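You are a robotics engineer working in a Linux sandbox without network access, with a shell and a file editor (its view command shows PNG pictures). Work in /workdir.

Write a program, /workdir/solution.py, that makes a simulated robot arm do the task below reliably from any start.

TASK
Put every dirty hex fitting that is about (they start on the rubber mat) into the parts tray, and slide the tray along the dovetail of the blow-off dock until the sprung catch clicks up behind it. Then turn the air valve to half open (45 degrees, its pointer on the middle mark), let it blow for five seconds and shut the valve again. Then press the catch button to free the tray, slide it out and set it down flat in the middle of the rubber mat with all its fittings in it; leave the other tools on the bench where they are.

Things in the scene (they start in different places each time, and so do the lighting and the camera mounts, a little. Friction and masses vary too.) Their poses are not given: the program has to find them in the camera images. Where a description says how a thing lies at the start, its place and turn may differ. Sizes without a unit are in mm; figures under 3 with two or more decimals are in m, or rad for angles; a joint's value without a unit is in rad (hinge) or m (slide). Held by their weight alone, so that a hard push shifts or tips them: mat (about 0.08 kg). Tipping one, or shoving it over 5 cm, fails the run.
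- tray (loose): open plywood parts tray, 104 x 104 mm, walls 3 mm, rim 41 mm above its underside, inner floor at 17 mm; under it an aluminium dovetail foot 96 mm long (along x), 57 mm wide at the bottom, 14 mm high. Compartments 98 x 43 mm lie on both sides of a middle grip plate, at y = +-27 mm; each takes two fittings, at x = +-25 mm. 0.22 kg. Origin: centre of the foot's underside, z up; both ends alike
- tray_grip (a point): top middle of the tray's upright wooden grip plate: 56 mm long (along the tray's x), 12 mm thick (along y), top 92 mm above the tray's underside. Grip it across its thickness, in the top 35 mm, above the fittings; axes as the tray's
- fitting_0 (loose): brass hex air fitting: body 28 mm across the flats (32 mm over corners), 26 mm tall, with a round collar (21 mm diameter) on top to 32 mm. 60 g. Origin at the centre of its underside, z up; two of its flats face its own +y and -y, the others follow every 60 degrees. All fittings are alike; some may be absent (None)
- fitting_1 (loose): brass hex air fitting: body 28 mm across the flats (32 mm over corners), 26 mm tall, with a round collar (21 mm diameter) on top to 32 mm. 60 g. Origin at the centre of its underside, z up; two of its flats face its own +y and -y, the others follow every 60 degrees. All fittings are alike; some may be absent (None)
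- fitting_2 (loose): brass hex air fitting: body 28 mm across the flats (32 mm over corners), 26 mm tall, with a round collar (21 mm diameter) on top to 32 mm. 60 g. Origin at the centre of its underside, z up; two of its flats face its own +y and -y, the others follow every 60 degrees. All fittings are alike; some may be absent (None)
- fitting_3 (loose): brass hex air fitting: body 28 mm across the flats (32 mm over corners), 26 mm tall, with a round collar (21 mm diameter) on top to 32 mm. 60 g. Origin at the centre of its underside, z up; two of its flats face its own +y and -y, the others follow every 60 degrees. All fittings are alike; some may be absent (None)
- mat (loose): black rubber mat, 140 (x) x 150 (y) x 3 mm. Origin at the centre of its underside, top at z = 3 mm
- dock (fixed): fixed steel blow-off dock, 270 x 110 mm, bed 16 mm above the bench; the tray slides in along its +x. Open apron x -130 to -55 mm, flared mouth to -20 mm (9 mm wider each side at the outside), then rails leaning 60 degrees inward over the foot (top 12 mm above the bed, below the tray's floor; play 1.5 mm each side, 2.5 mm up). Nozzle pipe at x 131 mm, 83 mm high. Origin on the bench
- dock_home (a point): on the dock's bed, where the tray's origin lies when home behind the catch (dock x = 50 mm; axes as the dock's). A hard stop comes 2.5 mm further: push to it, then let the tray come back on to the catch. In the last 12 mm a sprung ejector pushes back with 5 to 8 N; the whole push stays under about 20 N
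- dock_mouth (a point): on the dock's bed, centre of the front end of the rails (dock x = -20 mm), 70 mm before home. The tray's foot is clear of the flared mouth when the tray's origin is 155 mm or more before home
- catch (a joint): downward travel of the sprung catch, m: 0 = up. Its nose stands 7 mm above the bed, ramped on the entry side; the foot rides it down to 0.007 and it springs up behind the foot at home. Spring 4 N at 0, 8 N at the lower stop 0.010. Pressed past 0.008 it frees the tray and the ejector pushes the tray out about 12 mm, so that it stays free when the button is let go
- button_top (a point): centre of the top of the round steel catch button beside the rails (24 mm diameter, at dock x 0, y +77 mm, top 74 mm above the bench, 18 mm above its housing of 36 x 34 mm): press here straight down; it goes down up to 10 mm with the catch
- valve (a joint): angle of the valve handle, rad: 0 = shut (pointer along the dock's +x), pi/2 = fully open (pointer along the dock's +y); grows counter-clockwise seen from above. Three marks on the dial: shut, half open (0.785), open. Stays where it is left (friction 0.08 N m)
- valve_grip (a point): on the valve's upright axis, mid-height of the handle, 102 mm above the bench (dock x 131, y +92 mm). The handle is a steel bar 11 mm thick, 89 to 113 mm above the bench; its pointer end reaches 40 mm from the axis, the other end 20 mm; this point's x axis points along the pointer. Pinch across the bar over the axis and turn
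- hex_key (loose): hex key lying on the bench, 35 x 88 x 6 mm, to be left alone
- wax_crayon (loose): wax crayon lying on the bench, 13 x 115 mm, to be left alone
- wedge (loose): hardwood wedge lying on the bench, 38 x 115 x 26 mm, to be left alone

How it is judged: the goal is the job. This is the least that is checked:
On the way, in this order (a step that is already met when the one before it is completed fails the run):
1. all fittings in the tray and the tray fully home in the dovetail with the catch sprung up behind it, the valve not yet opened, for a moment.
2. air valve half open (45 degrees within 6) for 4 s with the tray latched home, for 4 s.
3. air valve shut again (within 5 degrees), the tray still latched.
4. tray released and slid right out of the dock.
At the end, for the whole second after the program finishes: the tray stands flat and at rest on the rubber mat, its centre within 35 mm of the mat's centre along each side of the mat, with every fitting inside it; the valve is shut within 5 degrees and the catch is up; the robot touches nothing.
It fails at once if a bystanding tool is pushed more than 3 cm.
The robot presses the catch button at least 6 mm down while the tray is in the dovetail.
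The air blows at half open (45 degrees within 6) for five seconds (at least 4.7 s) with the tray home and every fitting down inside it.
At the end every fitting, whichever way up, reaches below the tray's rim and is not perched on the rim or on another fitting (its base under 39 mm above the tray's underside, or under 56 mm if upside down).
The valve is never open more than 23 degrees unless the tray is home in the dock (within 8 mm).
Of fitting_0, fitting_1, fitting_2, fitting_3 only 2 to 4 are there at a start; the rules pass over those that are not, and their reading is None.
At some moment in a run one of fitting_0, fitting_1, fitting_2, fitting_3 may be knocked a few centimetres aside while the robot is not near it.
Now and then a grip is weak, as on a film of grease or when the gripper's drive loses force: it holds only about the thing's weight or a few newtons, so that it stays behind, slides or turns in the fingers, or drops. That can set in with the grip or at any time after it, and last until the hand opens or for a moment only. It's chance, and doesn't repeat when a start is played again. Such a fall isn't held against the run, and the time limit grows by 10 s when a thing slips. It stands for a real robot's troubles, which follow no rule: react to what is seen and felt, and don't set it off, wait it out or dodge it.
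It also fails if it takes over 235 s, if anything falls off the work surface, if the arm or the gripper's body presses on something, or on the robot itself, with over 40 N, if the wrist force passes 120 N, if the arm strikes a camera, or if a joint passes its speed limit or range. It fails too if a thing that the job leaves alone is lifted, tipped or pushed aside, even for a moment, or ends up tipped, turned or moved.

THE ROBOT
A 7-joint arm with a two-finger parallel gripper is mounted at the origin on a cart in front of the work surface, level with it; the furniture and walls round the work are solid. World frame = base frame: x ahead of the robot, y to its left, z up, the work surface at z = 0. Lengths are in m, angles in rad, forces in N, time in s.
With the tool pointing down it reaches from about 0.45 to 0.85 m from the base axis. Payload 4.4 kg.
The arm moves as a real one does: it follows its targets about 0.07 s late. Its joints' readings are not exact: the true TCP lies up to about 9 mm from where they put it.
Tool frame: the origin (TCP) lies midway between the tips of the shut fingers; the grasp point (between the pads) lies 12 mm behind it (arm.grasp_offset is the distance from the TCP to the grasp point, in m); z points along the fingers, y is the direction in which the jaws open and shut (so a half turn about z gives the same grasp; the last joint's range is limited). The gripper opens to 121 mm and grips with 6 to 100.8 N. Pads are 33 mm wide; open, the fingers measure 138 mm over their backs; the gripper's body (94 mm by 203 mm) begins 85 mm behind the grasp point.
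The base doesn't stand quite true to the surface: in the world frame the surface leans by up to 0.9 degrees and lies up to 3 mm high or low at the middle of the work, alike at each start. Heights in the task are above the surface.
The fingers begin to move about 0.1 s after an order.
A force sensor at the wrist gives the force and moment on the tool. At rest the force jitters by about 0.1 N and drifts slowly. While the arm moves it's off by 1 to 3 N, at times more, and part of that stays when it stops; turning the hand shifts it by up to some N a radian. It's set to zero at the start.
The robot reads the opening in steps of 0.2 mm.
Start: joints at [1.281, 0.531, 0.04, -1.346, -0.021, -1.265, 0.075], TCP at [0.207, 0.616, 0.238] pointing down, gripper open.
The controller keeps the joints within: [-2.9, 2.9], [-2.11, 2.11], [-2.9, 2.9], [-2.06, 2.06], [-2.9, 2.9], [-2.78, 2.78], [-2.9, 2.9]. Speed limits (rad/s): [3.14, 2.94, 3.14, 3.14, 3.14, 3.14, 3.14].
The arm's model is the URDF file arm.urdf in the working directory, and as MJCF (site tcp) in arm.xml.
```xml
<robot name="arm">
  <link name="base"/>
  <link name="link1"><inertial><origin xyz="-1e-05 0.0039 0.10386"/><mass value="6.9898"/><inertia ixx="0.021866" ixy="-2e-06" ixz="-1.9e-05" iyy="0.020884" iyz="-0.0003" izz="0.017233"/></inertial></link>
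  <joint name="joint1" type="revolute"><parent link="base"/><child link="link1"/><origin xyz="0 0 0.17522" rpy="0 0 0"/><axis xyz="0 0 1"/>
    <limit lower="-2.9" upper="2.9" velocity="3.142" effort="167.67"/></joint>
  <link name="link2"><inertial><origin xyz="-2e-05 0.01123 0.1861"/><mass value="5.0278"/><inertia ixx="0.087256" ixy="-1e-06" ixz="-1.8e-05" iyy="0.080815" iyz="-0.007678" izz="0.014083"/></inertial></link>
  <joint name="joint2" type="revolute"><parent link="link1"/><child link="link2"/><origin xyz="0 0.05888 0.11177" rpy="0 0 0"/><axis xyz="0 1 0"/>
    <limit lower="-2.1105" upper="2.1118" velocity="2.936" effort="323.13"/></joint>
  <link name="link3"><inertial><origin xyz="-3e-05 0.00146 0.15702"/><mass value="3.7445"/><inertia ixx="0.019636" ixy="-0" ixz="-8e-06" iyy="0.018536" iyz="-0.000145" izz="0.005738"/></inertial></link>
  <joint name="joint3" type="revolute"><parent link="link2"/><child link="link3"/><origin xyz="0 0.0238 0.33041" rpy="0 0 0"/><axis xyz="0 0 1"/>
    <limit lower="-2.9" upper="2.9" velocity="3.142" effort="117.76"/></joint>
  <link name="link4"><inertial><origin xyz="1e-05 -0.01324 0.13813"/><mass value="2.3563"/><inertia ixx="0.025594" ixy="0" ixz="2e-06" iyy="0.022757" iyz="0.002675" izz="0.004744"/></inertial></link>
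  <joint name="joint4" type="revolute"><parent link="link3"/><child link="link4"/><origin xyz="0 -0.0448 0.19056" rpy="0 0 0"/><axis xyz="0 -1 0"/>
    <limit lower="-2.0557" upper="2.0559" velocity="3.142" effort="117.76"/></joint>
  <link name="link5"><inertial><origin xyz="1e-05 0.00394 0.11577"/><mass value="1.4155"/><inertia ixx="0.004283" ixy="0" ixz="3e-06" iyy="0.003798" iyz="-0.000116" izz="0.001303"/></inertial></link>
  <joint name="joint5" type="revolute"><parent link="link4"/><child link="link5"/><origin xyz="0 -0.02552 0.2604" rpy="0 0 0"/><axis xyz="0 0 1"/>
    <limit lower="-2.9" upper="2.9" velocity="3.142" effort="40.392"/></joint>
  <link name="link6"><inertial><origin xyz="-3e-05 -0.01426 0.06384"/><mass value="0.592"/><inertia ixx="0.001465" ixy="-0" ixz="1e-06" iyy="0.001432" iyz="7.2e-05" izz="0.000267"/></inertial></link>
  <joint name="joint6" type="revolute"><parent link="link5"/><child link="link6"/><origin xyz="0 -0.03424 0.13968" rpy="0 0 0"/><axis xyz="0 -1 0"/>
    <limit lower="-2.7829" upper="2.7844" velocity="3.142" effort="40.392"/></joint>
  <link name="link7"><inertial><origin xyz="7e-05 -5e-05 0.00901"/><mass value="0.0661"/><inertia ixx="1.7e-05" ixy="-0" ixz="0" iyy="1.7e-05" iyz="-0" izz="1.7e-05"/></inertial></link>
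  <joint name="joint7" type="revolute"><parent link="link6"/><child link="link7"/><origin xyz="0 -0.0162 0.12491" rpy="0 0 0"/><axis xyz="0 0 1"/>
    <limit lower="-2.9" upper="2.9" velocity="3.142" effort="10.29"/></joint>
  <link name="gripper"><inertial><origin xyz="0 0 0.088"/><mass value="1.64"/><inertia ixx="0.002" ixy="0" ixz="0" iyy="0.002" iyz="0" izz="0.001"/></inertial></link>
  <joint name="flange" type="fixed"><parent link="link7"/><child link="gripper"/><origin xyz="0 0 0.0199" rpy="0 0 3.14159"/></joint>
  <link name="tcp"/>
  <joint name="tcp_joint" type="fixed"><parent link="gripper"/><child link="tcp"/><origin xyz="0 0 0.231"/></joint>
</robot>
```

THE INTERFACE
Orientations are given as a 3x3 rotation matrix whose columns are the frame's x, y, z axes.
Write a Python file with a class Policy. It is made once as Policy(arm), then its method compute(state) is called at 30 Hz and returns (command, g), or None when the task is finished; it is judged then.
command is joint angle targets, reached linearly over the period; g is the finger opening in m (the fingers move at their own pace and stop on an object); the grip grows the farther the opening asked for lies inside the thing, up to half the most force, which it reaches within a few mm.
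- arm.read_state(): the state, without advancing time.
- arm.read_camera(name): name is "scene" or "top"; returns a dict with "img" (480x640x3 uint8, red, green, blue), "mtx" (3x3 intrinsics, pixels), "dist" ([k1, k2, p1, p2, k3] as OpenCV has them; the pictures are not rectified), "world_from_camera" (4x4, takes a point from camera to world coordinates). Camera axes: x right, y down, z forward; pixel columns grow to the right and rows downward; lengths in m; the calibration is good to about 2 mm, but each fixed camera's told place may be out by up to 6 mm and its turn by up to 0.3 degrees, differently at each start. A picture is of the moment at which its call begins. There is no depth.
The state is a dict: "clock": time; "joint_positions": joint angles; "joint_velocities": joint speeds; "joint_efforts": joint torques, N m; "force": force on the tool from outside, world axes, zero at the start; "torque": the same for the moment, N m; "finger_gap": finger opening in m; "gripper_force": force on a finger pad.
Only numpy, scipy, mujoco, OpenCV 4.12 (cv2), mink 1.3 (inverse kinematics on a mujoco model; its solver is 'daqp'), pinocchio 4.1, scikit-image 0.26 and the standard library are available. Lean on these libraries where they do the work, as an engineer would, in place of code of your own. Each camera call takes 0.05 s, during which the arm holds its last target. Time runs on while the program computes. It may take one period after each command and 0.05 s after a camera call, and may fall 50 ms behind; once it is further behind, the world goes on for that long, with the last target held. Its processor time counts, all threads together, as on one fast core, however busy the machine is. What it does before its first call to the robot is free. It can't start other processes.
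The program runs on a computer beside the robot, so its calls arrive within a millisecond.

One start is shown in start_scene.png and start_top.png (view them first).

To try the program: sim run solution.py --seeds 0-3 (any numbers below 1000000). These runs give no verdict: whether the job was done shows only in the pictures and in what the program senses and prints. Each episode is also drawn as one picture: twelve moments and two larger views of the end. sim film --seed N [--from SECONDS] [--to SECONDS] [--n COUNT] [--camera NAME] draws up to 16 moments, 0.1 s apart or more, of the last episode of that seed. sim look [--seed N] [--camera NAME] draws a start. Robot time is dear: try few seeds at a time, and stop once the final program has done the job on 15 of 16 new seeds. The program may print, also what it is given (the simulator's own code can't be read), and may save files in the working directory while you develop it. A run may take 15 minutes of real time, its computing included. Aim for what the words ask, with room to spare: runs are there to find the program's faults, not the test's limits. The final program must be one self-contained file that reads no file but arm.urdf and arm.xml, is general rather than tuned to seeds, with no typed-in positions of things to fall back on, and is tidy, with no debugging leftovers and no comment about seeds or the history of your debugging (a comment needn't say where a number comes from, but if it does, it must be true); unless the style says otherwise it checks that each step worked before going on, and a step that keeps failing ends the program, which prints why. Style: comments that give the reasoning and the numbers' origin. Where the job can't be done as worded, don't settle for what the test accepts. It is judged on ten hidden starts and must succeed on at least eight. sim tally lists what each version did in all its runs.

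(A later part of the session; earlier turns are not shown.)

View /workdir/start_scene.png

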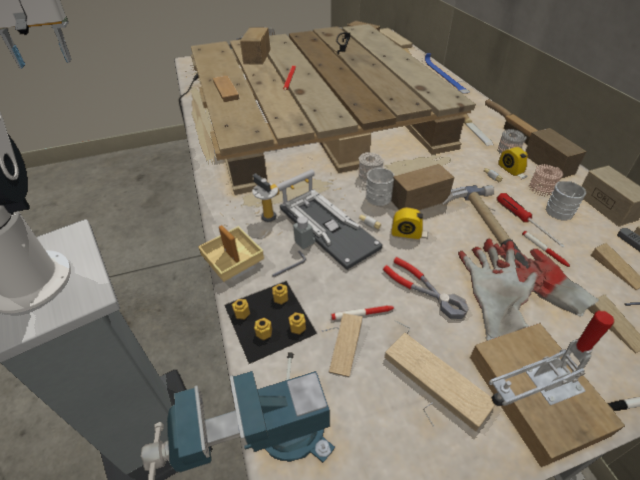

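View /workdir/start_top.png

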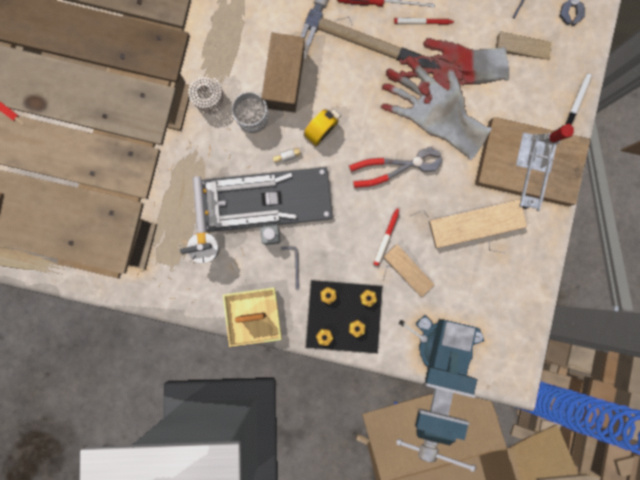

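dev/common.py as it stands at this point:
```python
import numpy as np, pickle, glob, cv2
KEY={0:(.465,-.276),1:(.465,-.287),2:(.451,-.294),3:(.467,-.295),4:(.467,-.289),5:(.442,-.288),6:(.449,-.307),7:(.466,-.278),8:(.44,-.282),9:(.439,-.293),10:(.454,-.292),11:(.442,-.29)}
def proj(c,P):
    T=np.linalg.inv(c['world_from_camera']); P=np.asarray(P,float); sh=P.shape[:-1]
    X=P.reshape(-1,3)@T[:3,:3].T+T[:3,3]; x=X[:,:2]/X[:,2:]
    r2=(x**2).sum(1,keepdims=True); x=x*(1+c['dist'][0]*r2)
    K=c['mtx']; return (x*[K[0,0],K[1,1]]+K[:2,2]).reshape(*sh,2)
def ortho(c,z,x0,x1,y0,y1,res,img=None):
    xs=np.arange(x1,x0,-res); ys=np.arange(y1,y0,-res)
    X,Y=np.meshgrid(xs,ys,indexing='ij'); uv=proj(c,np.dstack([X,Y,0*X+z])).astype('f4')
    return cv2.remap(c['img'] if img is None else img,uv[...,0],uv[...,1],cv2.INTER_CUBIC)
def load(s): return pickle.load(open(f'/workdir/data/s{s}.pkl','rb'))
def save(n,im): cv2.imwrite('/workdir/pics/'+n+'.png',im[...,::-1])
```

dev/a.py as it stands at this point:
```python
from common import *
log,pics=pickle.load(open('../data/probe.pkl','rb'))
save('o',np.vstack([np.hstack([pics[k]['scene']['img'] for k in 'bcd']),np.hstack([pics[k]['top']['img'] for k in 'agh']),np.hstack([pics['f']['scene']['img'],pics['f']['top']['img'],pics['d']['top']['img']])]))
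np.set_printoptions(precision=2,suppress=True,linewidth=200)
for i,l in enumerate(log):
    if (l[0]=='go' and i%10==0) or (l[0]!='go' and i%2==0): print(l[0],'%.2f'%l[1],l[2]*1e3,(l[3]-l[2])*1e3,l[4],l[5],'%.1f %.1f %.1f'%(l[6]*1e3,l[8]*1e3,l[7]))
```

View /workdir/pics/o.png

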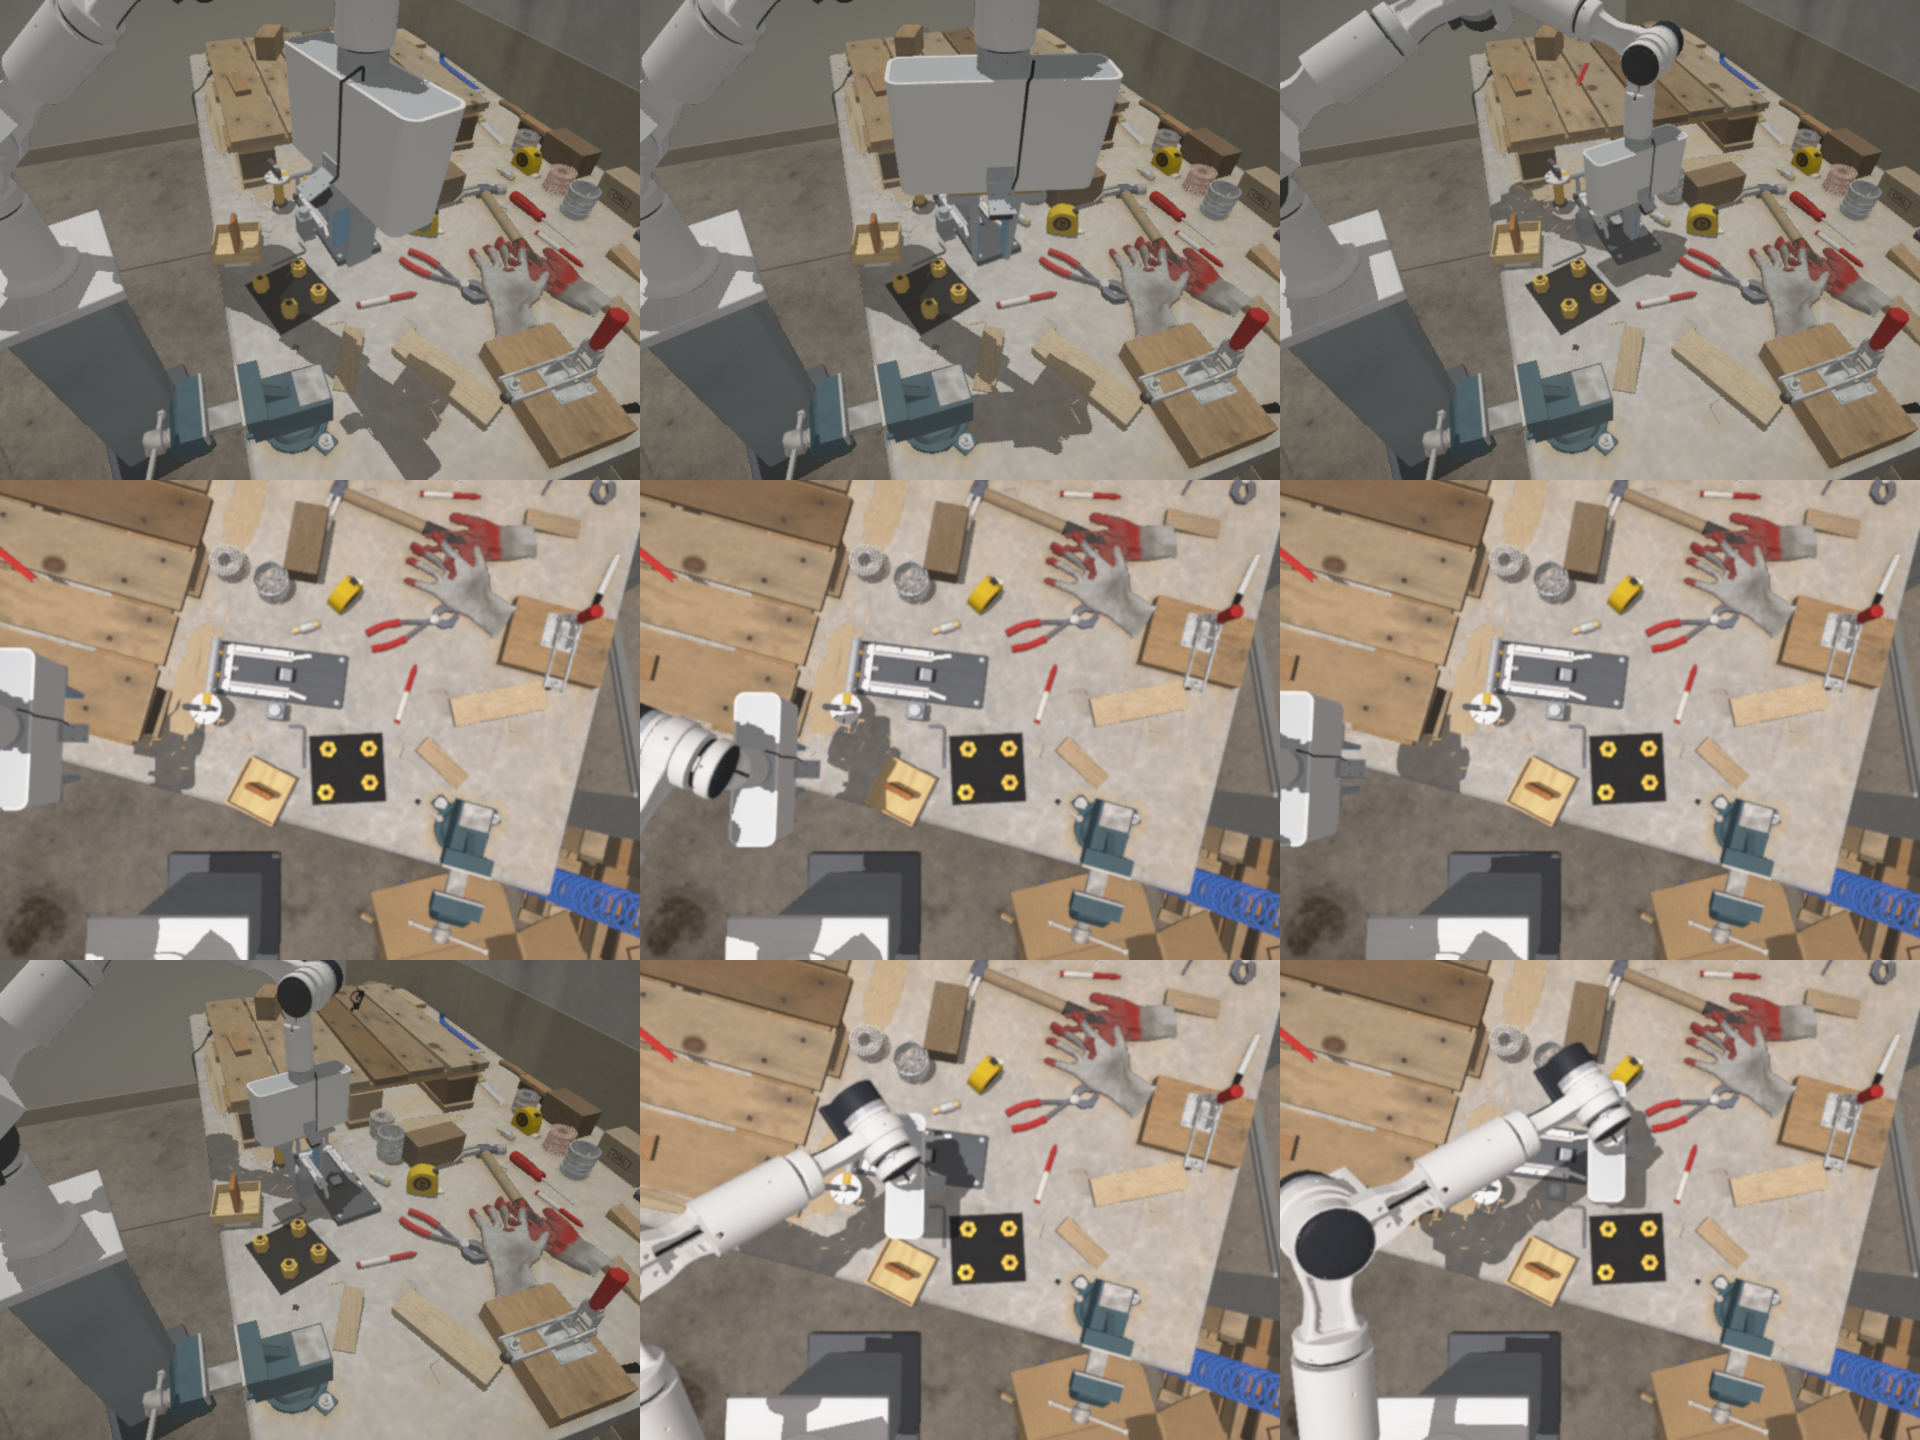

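```bash
cd /workdir/dev; cat > a.py <<'E'
from common import *
log,pics=pickle.load(open('../data/probe.pkl','rb'))
def Rd(yaw):
    c,s=np.cos(yaw),np.sin(yaw); return np.array([[c,s,0],[s,-c,0],[0,0,-1.]])
def crop(k,cam,p,yaw,gap,half,f):
    c=pics[k][cam]; u=proj(c,np.array(p)+[0,0,.05]).astype(int); x0,y0=max(u[0]-half,0),u[1]-half
    im=cv2.resize(c['img'][y0:y0+2*half,x0:x0+2*half],(640,640),interpolation=cv2.INTER_CUBIC); f=320/half
    im=np.clip(im*1.4,0,255).astype('u1')
    for sy in(-1,1):
      for sx in(-1,1):
        for z in (0,-.03,-.06):
          for t in(0,.0085):
            q=(proj(c,p+Rd(yaw)@[sx*.0165,sy*(gap/2+t),z])-[x0,y0]+.5)*f; cv2.circle(im,tuple(q.astype(int)),2,(255,0,0),-1)
        q=(proj(c,p+Rd(yaw)@[sx*.047,sy*.1015,-.097])-[x0,y0]+.5)*f; cv2.circle(im,tuple(q.astype(int)),3,(0,255,0),-1)
    return im
save('o',np.vstack([np.hstack([crop('b','scene',[.45,-.55,.3],0,.03,80,4),crop('c','scene',[.45,-.55,.3],1.1,.03,80,4),crop('a','top',[.5,.1,.3],np.pi/2,.121,80,4)]),
np.hstack([crop('d','scene',[.63,-.305,.04],np.pi/2,.0,50,4),crop('f','scene',[.568,-.205,.0656],np.pi/2,.06,50,4),crop('a','scene',[.5,.1,.3],np.pi/2,.121,50,4)])]))
c1,c2=pics['c']['scene'],pics['b']['scene']
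E
python3 a.py
```

View /workdir/pics/o.png

```text
Traceback (most recent call last):
  File "/workdir/dev/a.py", line 17, in <module>
    np.hstack([crop('d','scene',[.63,-.305,.04],np.pi/2,.0,50,4),crop('f','scene',[.568,-.205,.0656],np.pi/2,.06,50,4),crop('a','scene',[.5,.1,.3],np.pi/2,.121,50,4)])]))
                                                                                                                       ~~~~^^^^^^^^^^^^^^^^^^^^^^^^^^^^^^^^^^^^^^^^^^
  File "/workdir/dev/a.py", line 7, in crop
    im=cv2.resize(c['img'][y0:y0+2*half,x0:x0+2*half],(640,640),interpolation=cv2.INTER_CUBIC); f=320/half
cv2.error: OpenCV(4.12.0) /io/opencv/modules/imgproc/src/resize.cpp:4208: error: (-215:Assertion failed) !ssize.empty() in function 'resize'
```

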